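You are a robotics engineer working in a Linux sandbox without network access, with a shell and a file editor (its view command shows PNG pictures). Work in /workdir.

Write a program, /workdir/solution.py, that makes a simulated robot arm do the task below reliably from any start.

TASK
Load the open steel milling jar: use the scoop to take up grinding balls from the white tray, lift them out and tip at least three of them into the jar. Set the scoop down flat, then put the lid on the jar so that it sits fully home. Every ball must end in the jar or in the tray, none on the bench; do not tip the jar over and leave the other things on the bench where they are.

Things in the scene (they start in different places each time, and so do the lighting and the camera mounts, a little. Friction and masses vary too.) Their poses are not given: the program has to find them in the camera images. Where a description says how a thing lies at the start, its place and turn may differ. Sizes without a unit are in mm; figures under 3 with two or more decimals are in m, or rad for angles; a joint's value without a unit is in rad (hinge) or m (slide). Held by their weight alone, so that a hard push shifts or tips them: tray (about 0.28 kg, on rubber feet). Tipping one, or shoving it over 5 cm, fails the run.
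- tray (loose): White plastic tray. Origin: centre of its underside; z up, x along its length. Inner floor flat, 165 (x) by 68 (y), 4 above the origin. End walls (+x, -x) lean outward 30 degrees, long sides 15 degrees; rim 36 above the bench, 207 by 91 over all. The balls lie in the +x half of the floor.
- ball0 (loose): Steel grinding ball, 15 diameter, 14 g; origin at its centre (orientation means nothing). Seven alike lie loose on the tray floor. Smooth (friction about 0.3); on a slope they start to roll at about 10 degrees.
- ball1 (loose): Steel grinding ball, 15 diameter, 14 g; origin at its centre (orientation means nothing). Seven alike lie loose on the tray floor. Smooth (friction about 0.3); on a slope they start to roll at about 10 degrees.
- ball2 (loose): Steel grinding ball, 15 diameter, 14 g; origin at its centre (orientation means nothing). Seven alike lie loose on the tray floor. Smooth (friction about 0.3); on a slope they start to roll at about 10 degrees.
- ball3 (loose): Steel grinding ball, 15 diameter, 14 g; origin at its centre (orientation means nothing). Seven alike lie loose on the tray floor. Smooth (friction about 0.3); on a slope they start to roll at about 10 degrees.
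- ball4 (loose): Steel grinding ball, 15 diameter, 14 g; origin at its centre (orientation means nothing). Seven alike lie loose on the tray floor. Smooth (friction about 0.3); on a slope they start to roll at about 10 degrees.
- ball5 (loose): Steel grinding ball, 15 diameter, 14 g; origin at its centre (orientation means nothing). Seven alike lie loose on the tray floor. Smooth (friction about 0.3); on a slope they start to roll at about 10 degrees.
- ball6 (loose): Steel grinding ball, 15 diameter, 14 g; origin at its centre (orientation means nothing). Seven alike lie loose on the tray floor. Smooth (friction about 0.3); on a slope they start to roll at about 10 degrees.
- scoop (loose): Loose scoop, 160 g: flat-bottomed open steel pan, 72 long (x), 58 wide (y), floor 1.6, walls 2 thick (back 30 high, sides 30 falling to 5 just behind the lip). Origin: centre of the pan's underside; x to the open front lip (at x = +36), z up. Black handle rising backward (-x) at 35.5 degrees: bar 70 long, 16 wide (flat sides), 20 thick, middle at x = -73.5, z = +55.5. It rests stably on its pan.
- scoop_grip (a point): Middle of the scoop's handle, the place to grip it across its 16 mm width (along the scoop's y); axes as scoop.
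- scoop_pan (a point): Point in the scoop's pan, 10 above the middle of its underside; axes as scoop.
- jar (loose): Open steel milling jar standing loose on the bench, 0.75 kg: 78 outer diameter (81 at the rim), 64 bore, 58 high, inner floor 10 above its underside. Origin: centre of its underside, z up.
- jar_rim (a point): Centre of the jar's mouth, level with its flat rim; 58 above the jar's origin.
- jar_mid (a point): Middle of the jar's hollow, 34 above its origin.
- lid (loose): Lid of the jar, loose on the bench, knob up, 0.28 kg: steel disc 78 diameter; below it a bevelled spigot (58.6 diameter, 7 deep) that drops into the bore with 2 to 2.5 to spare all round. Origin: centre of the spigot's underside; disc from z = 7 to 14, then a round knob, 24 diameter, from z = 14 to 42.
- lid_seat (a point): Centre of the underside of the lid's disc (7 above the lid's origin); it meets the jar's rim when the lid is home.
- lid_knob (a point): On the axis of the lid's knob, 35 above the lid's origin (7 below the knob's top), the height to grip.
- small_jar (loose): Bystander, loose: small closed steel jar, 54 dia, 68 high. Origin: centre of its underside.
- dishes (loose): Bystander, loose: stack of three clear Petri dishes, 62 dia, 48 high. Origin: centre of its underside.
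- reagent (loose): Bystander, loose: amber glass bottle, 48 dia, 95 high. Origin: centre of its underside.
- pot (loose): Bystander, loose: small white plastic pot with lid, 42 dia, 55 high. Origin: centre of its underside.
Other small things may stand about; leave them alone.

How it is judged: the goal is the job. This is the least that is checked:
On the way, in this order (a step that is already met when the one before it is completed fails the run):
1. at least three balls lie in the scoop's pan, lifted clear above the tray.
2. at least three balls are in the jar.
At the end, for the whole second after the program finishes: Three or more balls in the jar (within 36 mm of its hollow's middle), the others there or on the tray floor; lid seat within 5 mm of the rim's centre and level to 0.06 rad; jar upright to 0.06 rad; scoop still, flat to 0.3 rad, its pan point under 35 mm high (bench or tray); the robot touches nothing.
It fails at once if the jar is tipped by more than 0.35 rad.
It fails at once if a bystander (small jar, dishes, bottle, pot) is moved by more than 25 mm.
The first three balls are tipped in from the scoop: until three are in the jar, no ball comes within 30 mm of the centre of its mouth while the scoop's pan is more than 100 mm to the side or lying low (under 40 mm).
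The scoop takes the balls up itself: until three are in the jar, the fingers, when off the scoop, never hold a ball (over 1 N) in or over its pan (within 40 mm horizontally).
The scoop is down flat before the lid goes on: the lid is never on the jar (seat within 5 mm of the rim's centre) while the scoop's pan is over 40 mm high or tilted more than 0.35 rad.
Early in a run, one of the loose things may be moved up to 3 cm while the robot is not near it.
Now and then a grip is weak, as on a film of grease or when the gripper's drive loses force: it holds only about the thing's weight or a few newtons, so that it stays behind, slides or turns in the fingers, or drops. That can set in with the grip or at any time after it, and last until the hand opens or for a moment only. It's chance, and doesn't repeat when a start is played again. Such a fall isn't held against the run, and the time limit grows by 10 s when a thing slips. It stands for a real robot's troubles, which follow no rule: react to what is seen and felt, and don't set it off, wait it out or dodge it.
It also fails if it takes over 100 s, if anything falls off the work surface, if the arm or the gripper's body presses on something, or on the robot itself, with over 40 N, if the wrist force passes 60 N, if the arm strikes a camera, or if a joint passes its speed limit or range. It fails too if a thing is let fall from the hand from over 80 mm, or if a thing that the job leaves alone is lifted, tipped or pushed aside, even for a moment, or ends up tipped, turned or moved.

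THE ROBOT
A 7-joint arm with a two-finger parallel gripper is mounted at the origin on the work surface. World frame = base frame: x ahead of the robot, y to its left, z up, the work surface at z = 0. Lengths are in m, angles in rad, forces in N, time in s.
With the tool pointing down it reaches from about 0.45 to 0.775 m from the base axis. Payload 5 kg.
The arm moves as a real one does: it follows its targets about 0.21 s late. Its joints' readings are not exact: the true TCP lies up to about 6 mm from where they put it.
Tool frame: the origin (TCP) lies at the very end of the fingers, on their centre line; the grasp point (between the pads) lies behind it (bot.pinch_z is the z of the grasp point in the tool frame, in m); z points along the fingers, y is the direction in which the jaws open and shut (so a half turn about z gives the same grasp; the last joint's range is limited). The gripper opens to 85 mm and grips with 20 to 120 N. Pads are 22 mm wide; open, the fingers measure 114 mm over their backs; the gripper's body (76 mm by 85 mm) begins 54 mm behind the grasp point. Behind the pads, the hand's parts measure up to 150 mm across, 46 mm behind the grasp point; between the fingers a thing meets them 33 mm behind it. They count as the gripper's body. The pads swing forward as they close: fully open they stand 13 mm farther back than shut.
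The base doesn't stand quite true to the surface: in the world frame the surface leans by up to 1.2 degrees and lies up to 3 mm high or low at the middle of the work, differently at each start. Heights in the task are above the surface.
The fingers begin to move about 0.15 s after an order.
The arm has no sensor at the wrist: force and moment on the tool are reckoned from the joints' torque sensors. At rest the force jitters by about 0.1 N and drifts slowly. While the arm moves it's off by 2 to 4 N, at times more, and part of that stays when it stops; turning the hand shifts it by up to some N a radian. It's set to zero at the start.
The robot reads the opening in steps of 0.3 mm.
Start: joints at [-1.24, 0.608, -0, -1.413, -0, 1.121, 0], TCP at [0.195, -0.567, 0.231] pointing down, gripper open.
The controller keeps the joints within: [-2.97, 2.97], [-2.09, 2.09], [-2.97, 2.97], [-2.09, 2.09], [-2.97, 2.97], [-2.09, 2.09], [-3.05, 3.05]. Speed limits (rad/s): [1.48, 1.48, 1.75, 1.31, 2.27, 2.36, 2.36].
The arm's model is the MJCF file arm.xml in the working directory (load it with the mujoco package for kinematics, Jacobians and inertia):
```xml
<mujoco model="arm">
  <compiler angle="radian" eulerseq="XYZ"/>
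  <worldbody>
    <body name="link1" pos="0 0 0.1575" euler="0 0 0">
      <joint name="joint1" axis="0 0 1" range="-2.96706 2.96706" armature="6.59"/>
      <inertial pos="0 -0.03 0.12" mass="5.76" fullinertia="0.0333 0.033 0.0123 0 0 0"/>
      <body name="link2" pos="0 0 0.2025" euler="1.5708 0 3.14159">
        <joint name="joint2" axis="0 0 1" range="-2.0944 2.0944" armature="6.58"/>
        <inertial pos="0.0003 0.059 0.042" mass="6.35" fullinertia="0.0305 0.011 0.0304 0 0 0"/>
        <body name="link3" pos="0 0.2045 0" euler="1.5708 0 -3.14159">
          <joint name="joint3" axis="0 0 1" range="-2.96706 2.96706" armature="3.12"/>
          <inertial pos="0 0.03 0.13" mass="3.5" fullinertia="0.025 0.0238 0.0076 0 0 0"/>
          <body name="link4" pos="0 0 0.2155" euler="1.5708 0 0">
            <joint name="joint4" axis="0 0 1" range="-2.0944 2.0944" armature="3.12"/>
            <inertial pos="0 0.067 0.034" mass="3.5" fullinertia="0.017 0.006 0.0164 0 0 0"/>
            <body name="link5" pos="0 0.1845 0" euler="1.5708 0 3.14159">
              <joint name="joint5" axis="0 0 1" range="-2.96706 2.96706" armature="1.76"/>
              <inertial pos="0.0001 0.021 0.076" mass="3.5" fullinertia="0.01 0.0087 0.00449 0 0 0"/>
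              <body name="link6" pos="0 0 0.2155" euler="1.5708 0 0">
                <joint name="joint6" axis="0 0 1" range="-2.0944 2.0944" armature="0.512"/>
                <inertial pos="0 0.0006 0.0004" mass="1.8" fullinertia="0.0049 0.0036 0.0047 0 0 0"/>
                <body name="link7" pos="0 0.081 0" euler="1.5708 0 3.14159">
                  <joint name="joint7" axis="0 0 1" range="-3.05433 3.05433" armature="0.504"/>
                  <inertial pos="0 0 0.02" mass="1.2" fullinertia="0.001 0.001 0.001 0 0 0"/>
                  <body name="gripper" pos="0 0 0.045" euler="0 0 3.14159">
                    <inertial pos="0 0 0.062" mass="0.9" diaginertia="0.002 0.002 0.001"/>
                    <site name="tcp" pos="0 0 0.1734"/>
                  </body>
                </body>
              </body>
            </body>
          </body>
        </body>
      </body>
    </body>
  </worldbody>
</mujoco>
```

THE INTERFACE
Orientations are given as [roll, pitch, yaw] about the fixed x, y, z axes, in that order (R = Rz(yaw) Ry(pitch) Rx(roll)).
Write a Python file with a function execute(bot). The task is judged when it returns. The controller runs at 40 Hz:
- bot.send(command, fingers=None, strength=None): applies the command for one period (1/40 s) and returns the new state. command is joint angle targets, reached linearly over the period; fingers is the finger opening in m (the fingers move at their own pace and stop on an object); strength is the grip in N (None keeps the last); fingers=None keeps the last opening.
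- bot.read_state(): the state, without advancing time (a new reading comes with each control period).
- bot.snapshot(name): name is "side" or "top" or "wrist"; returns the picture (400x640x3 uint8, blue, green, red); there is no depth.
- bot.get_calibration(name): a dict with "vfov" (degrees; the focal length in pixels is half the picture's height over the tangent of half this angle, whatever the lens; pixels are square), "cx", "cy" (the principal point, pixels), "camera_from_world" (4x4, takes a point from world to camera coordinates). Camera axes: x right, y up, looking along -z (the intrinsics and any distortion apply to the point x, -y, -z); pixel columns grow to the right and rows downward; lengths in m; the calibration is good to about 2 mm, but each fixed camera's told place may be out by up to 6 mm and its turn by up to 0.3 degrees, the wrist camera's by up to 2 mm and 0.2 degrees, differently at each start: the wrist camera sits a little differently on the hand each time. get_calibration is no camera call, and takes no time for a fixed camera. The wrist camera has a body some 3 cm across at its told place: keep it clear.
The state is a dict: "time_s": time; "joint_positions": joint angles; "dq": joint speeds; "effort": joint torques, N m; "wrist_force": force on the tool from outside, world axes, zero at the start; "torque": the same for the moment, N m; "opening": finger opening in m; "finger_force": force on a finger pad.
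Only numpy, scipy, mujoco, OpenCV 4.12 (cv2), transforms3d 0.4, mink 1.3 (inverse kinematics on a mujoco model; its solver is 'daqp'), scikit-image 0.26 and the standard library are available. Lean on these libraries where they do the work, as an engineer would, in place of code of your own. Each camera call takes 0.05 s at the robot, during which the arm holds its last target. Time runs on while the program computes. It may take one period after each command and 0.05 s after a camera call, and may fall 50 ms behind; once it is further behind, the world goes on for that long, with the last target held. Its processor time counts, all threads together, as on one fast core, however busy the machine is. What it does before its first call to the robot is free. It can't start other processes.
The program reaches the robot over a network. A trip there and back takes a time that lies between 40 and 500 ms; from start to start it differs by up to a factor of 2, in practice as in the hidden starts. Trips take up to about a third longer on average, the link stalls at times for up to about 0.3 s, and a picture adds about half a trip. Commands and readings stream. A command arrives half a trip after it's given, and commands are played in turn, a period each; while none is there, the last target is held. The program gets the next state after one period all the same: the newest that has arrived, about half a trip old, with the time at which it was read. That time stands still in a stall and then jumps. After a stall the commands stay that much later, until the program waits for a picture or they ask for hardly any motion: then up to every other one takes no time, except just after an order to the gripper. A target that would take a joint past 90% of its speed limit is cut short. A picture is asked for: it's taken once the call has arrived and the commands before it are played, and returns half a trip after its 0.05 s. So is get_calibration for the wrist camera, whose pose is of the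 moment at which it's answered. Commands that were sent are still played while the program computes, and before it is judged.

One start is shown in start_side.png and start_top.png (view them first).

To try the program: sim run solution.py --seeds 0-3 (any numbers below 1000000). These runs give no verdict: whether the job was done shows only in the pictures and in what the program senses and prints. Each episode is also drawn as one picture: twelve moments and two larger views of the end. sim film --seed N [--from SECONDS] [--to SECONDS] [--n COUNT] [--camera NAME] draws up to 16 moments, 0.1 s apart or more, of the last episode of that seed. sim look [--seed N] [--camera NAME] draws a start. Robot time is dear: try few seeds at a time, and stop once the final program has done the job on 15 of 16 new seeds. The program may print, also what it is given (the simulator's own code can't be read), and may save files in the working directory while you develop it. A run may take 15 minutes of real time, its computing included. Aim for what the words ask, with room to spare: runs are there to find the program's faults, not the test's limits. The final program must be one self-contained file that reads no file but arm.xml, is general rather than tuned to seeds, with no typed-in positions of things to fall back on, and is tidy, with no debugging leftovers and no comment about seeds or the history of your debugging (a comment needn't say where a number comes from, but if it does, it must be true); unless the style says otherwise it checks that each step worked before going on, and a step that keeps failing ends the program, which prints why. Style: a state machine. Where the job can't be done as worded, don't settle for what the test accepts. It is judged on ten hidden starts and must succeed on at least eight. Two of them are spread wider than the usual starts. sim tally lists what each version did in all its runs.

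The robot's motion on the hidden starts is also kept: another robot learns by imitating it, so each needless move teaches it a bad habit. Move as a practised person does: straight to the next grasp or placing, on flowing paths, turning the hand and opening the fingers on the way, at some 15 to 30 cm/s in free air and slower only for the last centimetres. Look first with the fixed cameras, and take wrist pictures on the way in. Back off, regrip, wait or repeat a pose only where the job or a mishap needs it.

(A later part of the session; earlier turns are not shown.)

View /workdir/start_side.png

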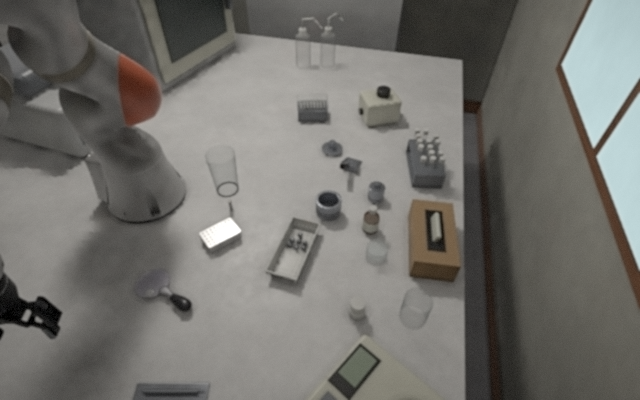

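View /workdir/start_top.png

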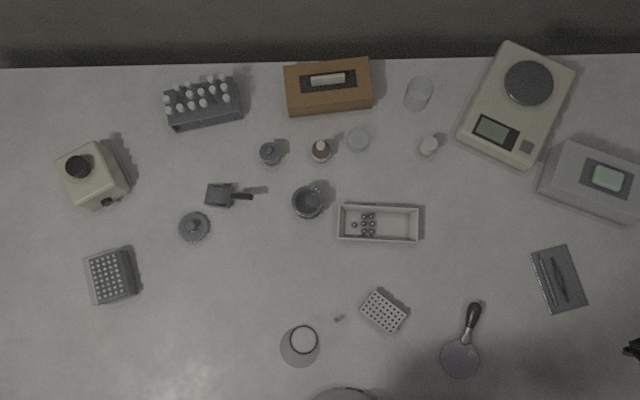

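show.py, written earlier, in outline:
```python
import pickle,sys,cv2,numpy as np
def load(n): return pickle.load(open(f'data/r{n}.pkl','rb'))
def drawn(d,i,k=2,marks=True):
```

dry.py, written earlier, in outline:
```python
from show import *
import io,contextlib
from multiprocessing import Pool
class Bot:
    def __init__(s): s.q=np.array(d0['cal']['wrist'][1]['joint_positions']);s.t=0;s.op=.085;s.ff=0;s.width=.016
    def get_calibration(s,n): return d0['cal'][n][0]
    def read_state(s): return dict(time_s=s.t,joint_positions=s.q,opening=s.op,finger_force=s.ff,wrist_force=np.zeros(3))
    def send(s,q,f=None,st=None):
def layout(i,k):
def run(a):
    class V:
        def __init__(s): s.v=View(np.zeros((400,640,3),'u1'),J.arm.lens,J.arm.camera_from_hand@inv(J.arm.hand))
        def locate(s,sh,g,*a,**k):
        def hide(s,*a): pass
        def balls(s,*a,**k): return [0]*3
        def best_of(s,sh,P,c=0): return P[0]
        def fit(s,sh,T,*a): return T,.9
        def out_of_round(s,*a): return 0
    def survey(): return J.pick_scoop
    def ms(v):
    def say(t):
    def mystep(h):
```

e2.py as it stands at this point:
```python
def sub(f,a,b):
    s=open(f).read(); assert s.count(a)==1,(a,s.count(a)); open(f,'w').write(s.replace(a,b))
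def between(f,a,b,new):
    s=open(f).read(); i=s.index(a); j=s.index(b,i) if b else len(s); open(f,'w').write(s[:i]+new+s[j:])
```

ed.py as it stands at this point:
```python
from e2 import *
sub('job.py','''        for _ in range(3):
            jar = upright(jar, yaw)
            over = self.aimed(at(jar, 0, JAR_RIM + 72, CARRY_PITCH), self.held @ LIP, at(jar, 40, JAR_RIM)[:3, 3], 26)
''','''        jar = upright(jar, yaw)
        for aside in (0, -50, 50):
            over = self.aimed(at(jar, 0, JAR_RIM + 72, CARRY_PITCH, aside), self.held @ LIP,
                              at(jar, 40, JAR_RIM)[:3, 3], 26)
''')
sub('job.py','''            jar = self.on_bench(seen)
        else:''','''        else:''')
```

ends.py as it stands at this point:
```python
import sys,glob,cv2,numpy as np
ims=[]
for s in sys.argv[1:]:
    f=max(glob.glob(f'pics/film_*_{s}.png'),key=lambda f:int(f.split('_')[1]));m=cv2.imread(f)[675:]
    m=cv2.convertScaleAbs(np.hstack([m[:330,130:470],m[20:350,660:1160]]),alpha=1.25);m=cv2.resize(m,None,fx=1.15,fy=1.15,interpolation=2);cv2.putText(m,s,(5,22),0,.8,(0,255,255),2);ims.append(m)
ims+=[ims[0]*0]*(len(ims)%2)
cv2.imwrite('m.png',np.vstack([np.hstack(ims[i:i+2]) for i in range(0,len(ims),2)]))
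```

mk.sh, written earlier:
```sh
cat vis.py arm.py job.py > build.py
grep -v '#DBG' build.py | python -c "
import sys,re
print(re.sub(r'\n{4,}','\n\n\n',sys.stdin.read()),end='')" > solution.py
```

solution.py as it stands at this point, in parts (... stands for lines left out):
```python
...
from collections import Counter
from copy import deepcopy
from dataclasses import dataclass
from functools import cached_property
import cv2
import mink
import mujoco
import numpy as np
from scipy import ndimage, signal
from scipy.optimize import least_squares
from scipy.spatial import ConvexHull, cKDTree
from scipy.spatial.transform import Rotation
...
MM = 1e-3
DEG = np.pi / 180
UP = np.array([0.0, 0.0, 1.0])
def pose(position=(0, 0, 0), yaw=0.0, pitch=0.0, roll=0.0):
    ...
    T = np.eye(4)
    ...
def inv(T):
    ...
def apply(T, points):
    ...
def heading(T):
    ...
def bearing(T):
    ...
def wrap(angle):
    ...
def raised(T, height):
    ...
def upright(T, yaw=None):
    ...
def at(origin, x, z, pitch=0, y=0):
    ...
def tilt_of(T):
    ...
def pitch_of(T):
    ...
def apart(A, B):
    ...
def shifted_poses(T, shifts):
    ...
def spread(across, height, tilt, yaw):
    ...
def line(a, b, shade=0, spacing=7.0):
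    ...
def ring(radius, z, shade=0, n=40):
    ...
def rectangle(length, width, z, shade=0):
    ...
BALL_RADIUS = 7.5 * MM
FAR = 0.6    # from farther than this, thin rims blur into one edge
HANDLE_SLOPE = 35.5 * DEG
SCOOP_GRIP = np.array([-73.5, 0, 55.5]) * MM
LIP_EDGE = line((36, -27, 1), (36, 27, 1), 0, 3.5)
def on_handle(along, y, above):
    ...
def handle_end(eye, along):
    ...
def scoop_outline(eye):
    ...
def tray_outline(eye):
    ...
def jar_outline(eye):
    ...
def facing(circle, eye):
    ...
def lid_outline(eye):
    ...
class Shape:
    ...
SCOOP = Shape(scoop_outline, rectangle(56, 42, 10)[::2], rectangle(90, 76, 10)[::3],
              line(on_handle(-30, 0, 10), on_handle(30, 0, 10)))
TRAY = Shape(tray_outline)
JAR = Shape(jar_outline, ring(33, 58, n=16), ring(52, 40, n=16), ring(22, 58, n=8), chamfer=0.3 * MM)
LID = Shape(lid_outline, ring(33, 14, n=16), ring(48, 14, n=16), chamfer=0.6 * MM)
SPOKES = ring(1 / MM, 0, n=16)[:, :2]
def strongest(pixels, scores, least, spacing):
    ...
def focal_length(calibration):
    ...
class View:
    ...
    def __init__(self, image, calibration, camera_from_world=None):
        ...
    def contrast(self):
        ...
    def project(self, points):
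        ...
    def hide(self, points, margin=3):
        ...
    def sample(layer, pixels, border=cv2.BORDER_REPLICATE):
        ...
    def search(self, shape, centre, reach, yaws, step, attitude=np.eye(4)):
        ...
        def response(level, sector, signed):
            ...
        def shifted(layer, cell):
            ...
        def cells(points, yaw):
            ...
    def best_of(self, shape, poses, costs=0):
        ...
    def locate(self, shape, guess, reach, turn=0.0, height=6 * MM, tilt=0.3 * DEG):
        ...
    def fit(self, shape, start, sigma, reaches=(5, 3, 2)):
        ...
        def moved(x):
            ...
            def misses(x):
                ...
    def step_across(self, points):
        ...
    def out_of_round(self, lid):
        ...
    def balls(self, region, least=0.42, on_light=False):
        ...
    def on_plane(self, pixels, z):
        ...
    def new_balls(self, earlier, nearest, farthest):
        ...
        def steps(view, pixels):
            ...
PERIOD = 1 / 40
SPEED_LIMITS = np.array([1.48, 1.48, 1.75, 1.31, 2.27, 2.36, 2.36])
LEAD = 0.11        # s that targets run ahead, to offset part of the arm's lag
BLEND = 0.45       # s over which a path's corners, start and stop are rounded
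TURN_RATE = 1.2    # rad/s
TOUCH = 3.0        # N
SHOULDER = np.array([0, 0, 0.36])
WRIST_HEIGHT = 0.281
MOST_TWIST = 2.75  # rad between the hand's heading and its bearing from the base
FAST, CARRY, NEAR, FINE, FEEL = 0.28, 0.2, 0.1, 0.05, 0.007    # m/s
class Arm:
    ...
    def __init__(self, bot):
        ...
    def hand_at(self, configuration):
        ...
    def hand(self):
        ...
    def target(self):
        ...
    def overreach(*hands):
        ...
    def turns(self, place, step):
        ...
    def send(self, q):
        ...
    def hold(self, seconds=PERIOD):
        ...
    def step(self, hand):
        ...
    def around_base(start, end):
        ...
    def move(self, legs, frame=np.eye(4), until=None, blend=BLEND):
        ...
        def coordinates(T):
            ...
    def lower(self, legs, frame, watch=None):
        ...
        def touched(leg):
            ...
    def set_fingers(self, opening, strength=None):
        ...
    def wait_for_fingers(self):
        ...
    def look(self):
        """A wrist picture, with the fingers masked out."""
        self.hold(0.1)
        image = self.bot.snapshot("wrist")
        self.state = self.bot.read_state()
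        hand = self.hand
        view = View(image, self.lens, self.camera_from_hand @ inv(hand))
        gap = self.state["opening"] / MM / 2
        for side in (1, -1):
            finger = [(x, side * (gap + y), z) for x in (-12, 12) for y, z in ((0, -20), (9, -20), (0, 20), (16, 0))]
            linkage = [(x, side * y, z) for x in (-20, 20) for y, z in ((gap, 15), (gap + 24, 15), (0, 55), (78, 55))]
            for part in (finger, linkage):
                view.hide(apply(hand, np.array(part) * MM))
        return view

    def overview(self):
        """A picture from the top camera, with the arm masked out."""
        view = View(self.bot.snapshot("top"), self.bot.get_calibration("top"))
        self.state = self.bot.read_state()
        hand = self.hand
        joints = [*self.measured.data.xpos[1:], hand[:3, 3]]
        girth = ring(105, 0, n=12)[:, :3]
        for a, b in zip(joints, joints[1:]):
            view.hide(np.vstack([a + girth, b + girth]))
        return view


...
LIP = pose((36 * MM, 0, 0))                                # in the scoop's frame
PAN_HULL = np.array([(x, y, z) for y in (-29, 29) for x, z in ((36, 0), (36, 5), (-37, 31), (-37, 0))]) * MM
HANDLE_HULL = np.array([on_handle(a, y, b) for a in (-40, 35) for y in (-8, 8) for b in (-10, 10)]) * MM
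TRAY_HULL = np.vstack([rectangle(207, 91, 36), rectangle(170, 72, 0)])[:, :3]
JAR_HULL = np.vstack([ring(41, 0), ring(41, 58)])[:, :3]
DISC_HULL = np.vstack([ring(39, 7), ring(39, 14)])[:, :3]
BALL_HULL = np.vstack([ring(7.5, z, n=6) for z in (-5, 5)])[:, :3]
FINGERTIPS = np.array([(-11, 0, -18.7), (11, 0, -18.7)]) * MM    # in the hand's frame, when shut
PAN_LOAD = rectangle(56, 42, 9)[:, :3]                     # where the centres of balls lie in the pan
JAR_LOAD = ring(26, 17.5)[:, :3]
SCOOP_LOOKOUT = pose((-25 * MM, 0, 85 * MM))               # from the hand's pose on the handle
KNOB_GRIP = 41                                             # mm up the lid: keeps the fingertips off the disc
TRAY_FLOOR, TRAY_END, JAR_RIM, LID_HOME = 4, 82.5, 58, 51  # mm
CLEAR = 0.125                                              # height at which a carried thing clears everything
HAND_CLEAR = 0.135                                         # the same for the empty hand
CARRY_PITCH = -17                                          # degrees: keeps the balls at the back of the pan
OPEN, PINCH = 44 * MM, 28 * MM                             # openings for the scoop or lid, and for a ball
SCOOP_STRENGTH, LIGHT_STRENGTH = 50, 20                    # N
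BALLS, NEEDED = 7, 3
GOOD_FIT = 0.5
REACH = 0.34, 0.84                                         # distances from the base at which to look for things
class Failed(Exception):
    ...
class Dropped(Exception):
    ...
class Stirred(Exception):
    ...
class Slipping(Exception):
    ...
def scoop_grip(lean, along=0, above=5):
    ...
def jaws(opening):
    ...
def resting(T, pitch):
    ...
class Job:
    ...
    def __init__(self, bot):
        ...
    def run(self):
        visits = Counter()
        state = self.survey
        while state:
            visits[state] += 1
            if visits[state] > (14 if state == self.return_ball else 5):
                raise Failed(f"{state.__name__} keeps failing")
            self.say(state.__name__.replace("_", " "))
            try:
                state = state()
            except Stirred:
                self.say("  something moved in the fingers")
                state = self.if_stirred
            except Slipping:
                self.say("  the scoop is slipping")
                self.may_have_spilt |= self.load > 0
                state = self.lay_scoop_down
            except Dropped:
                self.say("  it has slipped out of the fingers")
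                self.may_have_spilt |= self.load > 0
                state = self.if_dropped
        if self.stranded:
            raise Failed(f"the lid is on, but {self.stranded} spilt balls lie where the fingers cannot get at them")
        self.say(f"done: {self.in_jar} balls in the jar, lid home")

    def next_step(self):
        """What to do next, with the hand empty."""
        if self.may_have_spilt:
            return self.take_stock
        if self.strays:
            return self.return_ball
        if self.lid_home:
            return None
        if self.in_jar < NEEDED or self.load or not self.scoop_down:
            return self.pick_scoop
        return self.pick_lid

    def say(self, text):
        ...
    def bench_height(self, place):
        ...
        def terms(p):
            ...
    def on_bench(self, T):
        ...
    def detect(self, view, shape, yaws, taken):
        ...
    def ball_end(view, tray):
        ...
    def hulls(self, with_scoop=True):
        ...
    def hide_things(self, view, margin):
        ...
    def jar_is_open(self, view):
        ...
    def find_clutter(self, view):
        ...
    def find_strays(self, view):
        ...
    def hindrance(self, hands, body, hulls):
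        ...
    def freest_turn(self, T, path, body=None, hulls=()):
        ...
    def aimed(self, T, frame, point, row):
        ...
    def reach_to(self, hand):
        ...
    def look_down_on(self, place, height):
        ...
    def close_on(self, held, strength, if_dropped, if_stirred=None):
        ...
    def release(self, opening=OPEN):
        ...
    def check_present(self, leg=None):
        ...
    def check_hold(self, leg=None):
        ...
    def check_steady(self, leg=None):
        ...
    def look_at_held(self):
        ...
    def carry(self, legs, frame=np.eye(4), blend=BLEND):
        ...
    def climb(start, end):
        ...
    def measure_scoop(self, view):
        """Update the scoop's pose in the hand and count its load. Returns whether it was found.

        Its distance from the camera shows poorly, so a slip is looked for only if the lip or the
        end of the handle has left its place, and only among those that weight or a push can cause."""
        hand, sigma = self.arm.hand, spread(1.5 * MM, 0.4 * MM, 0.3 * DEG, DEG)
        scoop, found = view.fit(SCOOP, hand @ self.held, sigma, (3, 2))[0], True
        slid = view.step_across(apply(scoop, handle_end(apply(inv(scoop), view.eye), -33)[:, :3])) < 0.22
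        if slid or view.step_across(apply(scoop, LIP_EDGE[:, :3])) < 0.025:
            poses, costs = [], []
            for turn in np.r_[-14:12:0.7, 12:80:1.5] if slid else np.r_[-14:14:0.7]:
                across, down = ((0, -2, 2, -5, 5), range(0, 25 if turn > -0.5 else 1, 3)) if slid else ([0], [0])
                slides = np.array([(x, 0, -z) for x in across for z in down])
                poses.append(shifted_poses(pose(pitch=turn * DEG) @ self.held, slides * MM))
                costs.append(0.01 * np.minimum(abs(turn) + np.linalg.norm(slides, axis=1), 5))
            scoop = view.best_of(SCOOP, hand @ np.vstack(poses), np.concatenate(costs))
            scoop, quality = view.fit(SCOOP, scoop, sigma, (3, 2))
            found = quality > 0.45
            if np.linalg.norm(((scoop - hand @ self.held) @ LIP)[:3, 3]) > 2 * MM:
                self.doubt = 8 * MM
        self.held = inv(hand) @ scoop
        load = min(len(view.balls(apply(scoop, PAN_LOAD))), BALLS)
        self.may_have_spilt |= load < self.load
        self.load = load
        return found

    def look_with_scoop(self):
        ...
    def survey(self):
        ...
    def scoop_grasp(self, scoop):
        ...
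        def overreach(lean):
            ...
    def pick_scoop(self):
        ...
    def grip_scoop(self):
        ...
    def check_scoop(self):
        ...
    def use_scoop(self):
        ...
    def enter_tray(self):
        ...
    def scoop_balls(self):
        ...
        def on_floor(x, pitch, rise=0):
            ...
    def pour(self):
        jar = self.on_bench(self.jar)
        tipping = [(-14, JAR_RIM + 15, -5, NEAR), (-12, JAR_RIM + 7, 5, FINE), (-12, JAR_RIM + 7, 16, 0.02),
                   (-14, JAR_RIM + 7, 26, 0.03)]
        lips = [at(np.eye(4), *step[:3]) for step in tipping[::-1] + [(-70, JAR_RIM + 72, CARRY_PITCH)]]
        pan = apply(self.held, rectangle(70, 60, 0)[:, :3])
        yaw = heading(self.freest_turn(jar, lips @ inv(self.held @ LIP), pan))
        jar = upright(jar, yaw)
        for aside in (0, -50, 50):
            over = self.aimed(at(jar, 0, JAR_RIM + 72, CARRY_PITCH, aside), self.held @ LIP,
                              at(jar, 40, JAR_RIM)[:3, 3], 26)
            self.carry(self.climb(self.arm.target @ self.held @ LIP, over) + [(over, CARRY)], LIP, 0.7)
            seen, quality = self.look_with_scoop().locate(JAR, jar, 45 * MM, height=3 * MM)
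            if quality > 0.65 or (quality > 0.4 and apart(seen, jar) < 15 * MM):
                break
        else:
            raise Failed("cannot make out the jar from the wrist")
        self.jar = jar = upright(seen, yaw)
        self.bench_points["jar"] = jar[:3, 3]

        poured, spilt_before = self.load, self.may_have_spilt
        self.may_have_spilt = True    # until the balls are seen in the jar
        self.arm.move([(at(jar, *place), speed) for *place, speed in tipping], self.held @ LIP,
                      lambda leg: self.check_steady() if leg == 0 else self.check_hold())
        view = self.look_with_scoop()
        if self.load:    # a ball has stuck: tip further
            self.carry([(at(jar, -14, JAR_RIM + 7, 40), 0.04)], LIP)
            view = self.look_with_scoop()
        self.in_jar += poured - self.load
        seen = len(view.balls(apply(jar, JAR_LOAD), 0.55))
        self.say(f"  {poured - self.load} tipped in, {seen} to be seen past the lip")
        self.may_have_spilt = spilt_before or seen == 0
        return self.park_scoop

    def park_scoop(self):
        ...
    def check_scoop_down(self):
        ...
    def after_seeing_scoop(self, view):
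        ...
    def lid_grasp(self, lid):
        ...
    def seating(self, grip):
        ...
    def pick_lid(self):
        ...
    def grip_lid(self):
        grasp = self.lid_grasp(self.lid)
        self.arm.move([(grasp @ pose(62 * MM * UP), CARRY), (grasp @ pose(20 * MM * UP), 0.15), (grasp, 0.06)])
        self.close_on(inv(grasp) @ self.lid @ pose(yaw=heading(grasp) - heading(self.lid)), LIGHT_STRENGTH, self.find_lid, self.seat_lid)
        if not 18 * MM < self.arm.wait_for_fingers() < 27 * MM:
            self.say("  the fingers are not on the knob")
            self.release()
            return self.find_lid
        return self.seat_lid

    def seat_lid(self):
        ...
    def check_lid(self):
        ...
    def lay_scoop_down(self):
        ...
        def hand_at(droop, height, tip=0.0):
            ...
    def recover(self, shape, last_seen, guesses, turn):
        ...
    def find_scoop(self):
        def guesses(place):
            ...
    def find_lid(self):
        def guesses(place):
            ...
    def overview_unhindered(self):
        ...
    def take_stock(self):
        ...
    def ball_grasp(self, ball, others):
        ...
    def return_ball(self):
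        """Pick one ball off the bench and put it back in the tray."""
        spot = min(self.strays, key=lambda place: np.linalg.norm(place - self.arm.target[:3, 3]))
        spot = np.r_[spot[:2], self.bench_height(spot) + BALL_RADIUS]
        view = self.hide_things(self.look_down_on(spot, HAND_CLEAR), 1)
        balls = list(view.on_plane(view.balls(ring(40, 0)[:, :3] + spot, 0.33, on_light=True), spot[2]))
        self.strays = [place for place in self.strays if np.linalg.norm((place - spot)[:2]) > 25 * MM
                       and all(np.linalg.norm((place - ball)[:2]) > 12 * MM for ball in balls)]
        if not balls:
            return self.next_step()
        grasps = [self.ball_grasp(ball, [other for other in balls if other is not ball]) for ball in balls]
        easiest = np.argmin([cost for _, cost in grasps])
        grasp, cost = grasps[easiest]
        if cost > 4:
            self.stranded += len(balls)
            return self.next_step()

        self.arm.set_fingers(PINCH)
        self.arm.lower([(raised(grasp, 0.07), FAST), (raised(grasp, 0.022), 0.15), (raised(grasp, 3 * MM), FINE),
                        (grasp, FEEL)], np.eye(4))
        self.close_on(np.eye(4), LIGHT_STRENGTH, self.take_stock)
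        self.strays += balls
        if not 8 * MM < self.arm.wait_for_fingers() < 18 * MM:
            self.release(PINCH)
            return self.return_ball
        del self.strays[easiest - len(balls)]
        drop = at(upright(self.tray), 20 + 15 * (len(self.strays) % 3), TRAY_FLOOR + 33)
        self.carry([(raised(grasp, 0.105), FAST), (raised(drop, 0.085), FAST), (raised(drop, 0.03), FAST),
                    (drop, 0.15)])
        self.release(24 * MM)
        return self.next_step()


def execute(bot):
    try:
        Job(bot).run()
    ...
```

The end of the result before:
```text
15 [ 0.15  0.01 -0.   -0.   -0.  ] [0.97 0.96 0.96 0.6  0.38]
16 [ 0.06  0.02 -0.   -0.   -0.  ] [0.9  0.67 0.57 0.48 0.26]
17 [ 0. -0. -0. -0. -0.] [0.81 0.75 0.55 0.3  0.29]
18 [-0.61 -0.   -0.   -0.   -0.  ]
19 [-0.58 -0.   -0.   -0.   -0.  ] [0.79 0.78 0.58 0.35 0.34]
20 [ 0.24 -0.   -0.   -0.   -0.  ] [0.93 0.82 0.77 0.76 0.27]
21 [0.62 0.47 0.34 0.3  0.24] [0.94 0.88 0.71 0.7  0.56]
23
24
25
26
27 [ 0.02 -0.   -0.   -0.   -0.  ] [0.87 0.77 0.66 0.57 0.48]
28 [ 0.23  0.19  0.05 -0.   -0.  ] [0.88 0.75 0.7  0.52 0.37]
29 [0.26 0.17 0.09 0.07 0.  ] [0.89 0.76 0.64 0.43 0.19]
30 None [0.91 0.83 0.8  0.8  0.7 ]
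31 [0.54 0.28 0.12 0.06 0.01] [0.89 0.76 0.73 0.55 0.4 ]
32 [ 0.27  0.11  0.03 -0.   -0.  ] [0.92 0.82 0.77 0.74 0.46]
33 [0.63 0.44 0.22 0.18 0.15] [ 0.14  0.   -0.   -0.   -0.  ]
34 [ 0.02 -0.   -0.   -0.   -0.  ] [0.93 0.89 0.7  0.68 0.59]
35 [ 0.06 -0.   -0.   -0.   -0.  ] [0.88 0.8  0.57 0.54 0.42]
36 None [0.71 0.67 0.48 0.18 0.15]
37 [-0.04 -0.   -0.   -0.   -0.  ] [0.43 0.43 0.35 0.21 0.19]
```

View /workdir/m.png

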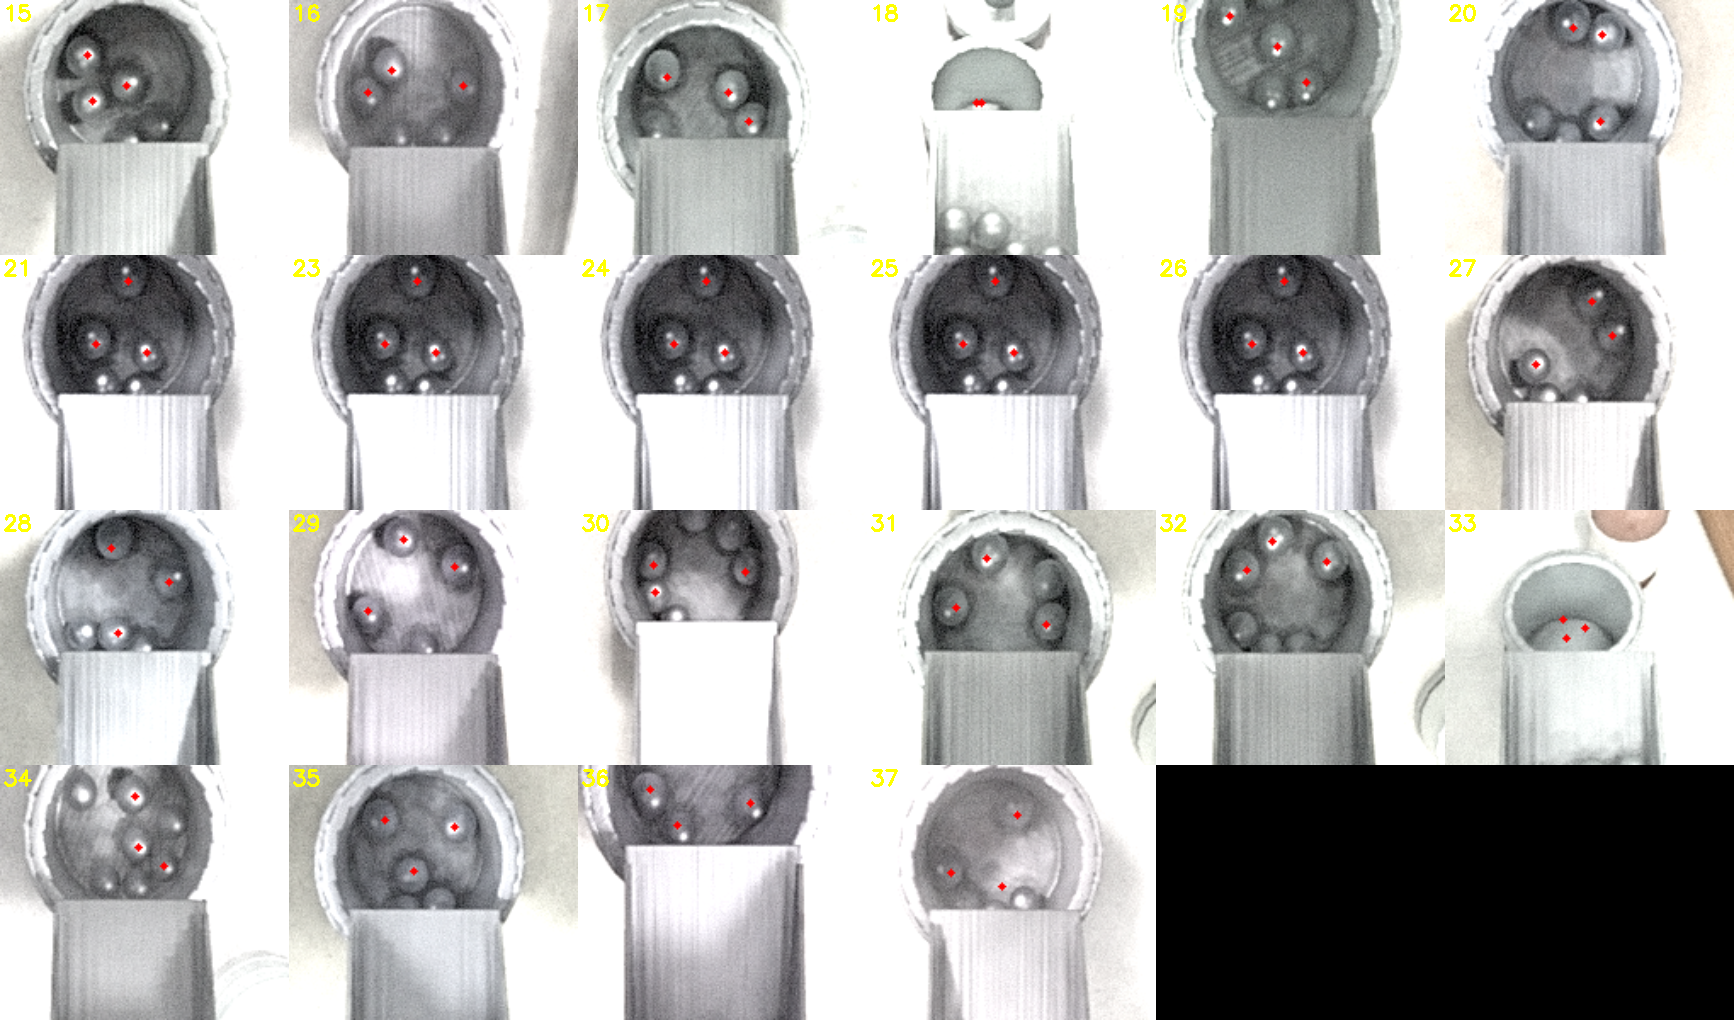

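```bash
cd /workdir && cat > t_m.py <<'E'
from show import *
from dry import Bot
ims=[]
for n in (35,36,37):
    d=load(n)
    for p in [p for p in d['pics'] if p[0]=='top'][-3:]:
        b=Bot();b.snapshot=lambda n:p[1];A=Arm(b);b.get_calibration=lambda n:d['cal'][n][0];b.q=p[2]['joint_positions']
        v=A.overview();im=cv2.convertScaleAbs(v.image,alpha=1.4)
        cv2.drawContours(im,cv2.findContours(v.clear,cv2.RETR_LIST,cv2.CHAIN_APPROX_NONE)[0],-1,(255,0,0))
        for r in(280,340): cv2.polylines(im,[v.project(ring(r,7,n=80)[:,:3]).astype(np.int32)],True,(0,200,0))
        ims.append(im)
cv2.imwrite('m.png',sheet(ims,3))
E
python t_m.py
```

View /workdir/m.png

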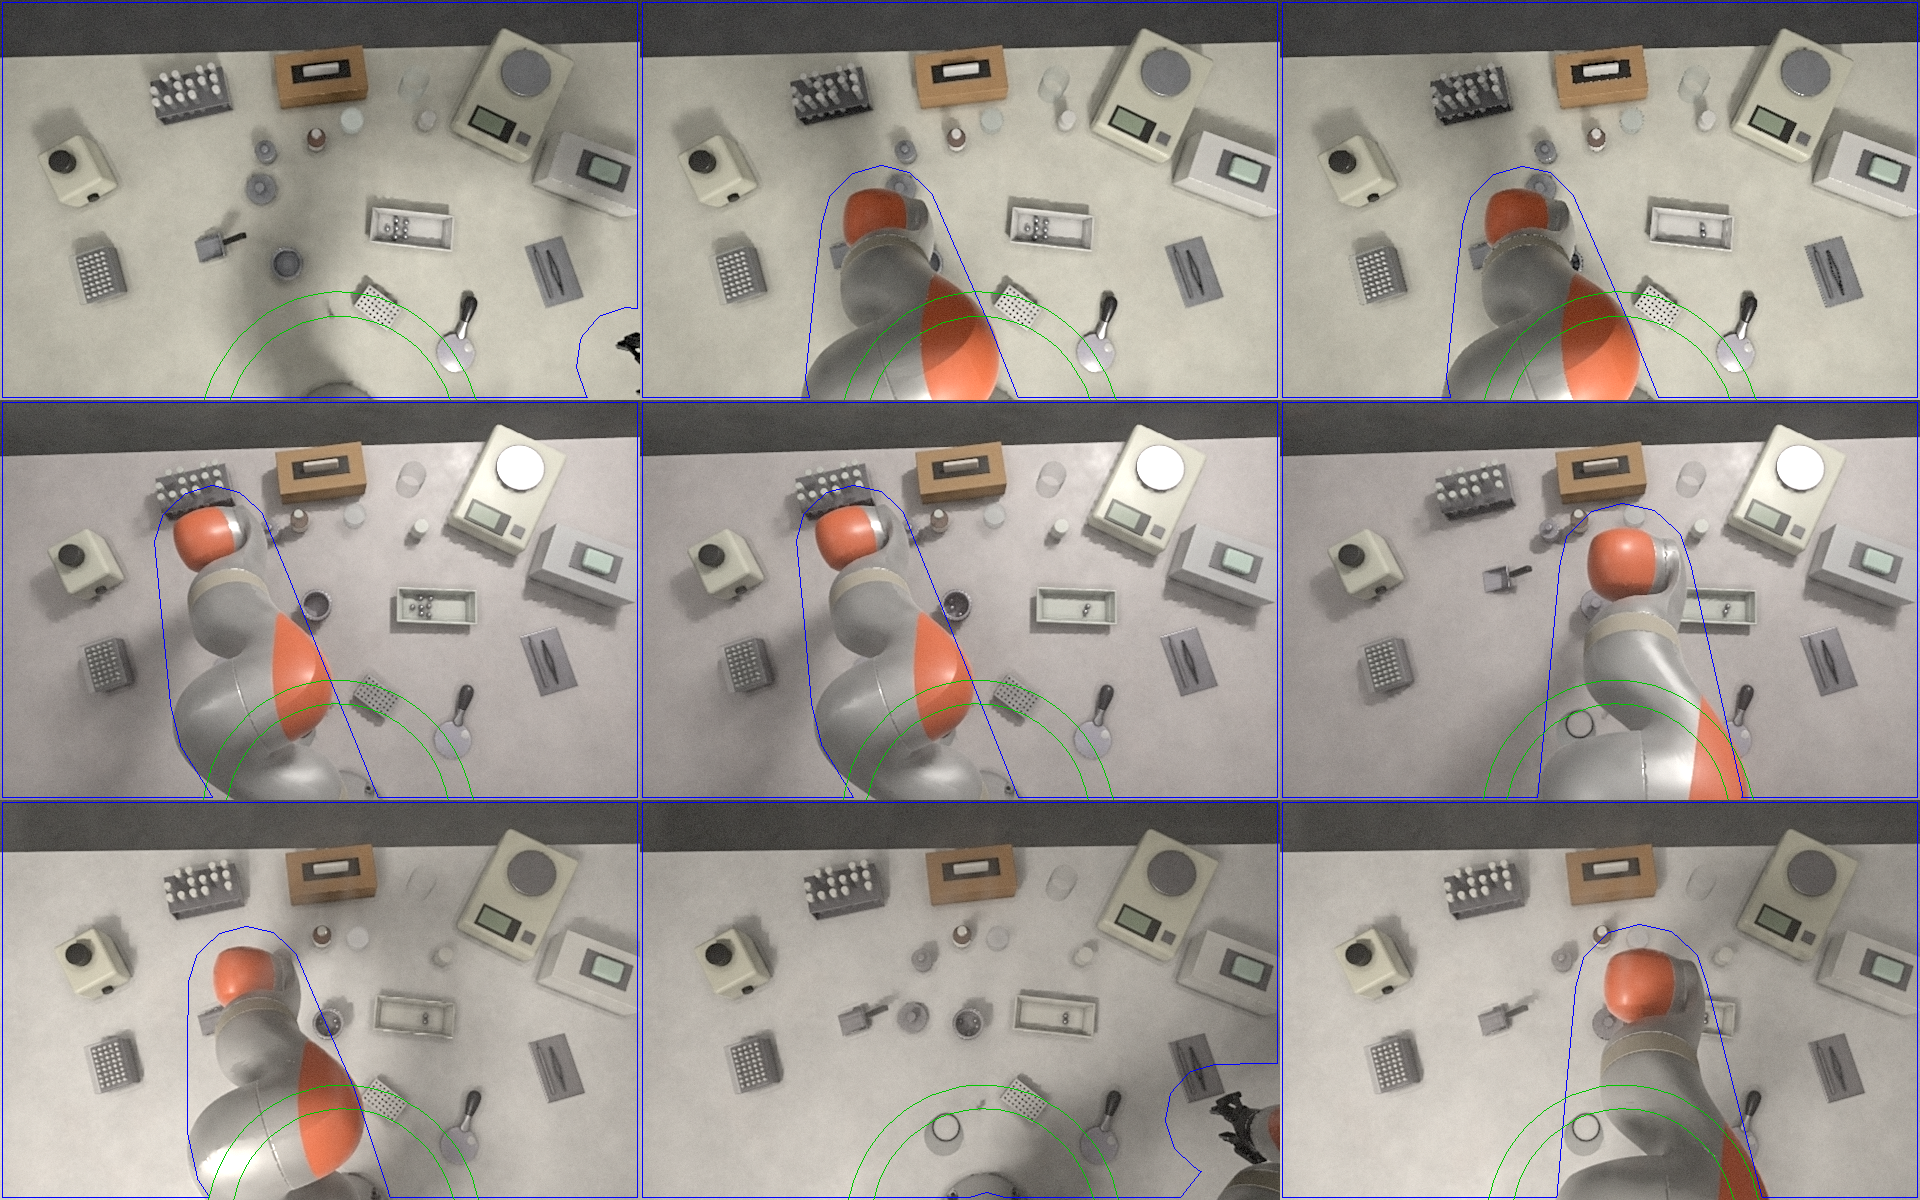

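```bash
cd /workdir && cat > ed.py <<'E'
from e2 import *
between('arm.py','        joints = [*self.measured.data.xpos[1:]','        return view\n@@' if False else '            view.hide(np.vstack([a + girth','''        joints = [*self.measured.data.xpos[1:], hand[:3, 3]]
        girths = [joint + ring(130 if i < 4 else 100, 0, n=12)[:, :3] for i, joint in enumerate(joints)]
        for link in zip(girths, girths[1:]):
''')
sub('arm.py','view.hide(np.vstack([a + girth, b + girth]))','view.hide(np.vstack(link))')
sub('job.py','''        self.may_have_spilt |= load < self.load
''','''        self.may_have_spilt |= load < self.load - (0 if slid else 1)    # a ball in shadow may be missed
''')
sub('job.py','''        seen = len(view.balls(apply(jar, JAR_LOAD), 0.55))
        self.say(f"  {poured - self.load} tipped in, {seen} to be seen past the lip")
        self.may_have_spilt = spilt_before or seen == 0
''','''        self.say(f"  {poured - self.load} balls tipped out")
        self.may_have_spilt = spilt_before or not len(view.balls(apply(jar, JAR_LOAD), 0.38))
''')
sub('job.py','''        self.close_on(inv(grasp) @ self.lid @ pose(yaw=heading(grasp) - heading(self.lid)), LIGHT_STRENGTH, self.find_lid, self.seat_lid)
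''','''        facing_lid = self.lid @ pose(yaw=heading(grasp) - heading(self.lid))
        self.close_on(inv(grasp) @ facing_lid, LIGHT_STRENGTH, self.find_lid, self.seat_lid)
''')
sub('job.py','''        self.say(f"done: {self.in_jar} balls in the jar, lid home")''','''        self.say(f"done: {self.in_jar} balls counted into the jar, lid home")''')
E
python ed.py && bash mk.sh && awk 'length>120' solution.py; sed -n '/def overview(self)/,/^# ---/p' solution.py; python t_m.py; python dry.py 1 0 20 | head -2
```

View /workdir/m.png

```text
    def overview(self):
        """A picture from the top camera, with the arm masked out."""
        view = View(self.bot.snapshot("top"), self.bot.get_calibration("top"))
        self.state = self.bot.read_state()
        hand = self.hand
        joints = [*self.measured.data.xpos[1:], hand[:3, 3]]
        girths = [joint + ring(130 if i < 4 else 100, 0, n=12)[:, :3] for i, joint in enumerate(joints)]
        for link in zip(girths, girths[1:]):
            view.hide(np.vstack(link))
        return view


# ---------------------------------------------------------------- the job
time [28.7 30.3 31. ] turn [149. 186. 220. 227.]
pour top row [26. 26. 26.]
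```

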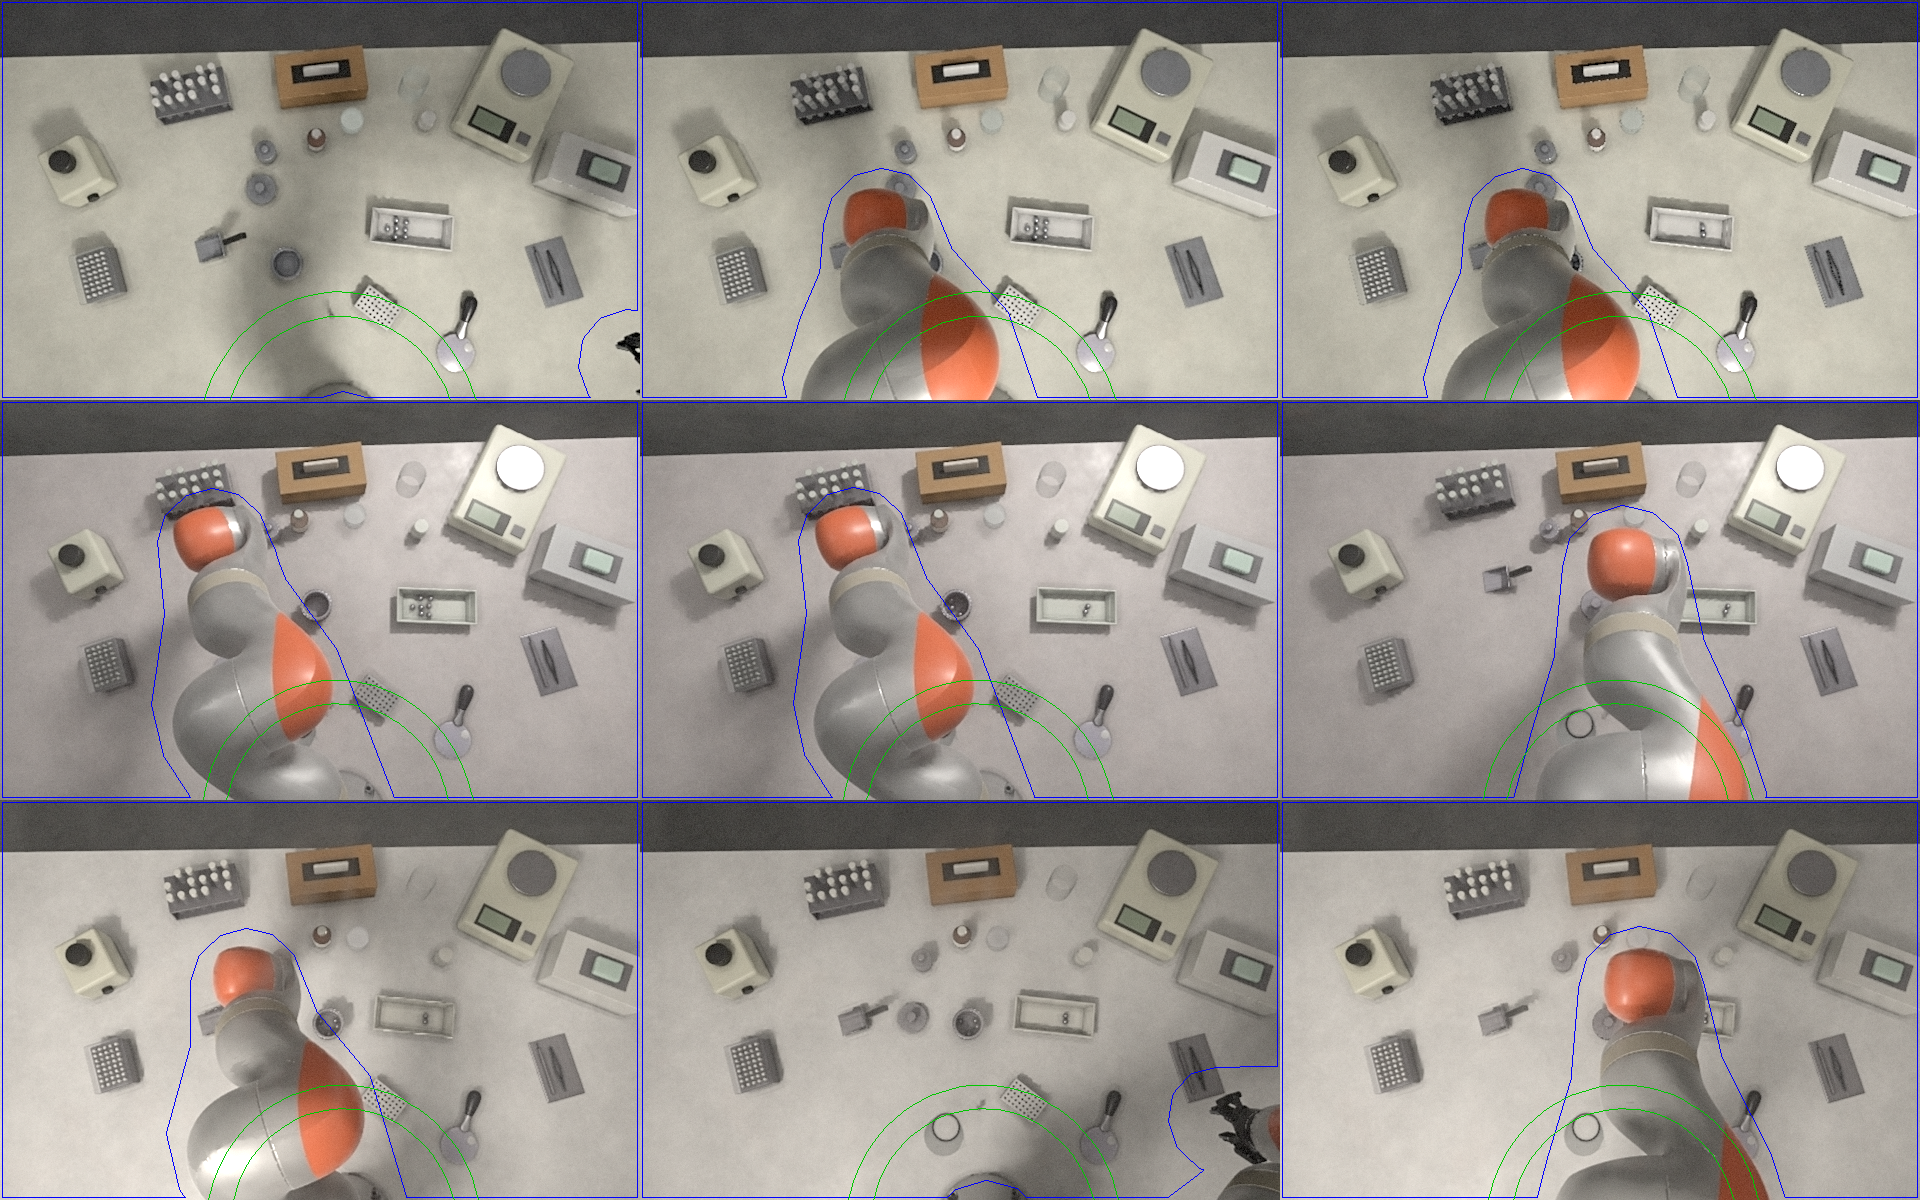

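```bash
cd /workdir && cat > ed.py <<'E'
from e2 import *
sub('arm.py','130 if i < 4 else 100','130 if i < 4 else 110')
sub('job.py','''        if self.lid_home:
            return None
''','''        if self.lid_home:
            return self.withdraw if self.arm.target[2, 3] < 0.1 else None
''')
sub('job.py','''        self.release(24 * MM)
        return self.next_step()
''','''        self.release(24 * MM)
        return self.next_step()

    def withdraw(self):
        self.arm.move([(raised(self.arm.target, 0.1), CARRY)])
        return self.next_step()
''')
E
python ed.py && bash mk.sh && python -m pyflakes solution.py 2>/dev/null; md5sum solution.py; sim run solution.py --seeds 400-403; python ends.py 400 401 402 403
```

View /workdir/m.png

```text
dd40d9af150298b2e38422863089b4f8  solution.py
seed 400: ran (38.43 s, 1.56 s of it while the program computed)
  peaks (forces smoothed over 0.04 s; joint_speed as a share of its limit): {'wrist_N': 26.71, 'joint_speed': 0.7}
  printed:
      0.1 s  survey
      0.4 s  pick scoop
      5.4 s  grip scoop
      7.3 s  enter tray
     13.2 s  scoop balls
     16.8 s    5 balls in the pan
     16.8 s  pour
     21.9 s    5 balls tipped out
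     21.9 s  park scoop
     25.8 s  pick lid
     27.9 s  grip lid
     29.9 s  seat lid
     35.2 s  check lid
     36.9 s  done: 5 balls counted into the jar, lid home
seed 401: ran (38.67 s, 2.0 s of it while the program computed)
  peaks (forces smoothed over 0.04 s; joint_speed as a share of its limit): {'wrist_N': 9.07, 'joint_speed': 0.63}
  printed:
      0.1 s  survey
      0.4 s  pick scoop
      5.7 s  grip scoop
      7.8 s  enter tray
     13.8 s  scoop balls
     17.4 s    5 balls in the pan
     17.4 s  pour
     22.9 s    5 balls tipped out
     22.9 s  park scoop
     26.4 s  pick lid
     28.1 s  grip lid
     30.1 s  seat lid
     35.3 s  check lid
     37.1 s  done: 5 balls counted into the jar, lid home
seed 402: ran (38.18 s, 2.25 s of it while the program computed)
  peaks (forces smoothed over 0.04 s; joint_speed as a share of its limit): {'wrist_N': 9.11, 'joint_speed': 0.65}
  printed:
      0.1 s  survey
      0.4 s  pick scoop
      6.0 s  grip scoop
      8.2 s  enter tray
     13.7 s  scoop balls
     17.4 s    5 balls in the pan
     17.4 s  pour
     22.1 s    5 balls tipped out
     22.1 s  park scoop
     25.6 s  pick lid
     27.8 s  grip lid
     29.8 s  seat lid
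     34.8 s  check lid
     36.6 s  done: 5 balls counted into the jar, lid home
seed 403: ran (39.93 s, 1.77 s of it while the program computed)
  peaks (forces smoothed over 0.04 s; joint_speed as a share of its limit): {'wrist_N': 28.86, 'joint_speed': 0.63}
  printed:
      0.1 s  survey
      0.5 s  pick scoop
      5.7 s  grip scoop
      7.8 s  enter tray
     13.8 s  scoop balls
     17.4 s    6 balls in the pan
     17.4 s  pour
     23.0 s    6 balls tipped out
     23.0 s  park scoop
     26.7 s  pick lid
     28.9 s  grip lid
     31.1 s  seat lid
     36.5 s  check lid
     38.3 s  done: 6 balls counted into the jar, lid home
seed 400 drawn, picture: /workdir/pics/film_59_400.png
seed 401 drawn, picture: /workdir/pics/film_59_401.png
seed 402 drawn, picture: /workdir/pics/film_59_402.png
seed 403 drawn, picture: /workdir/pics/film_59_403.png
4 run
```

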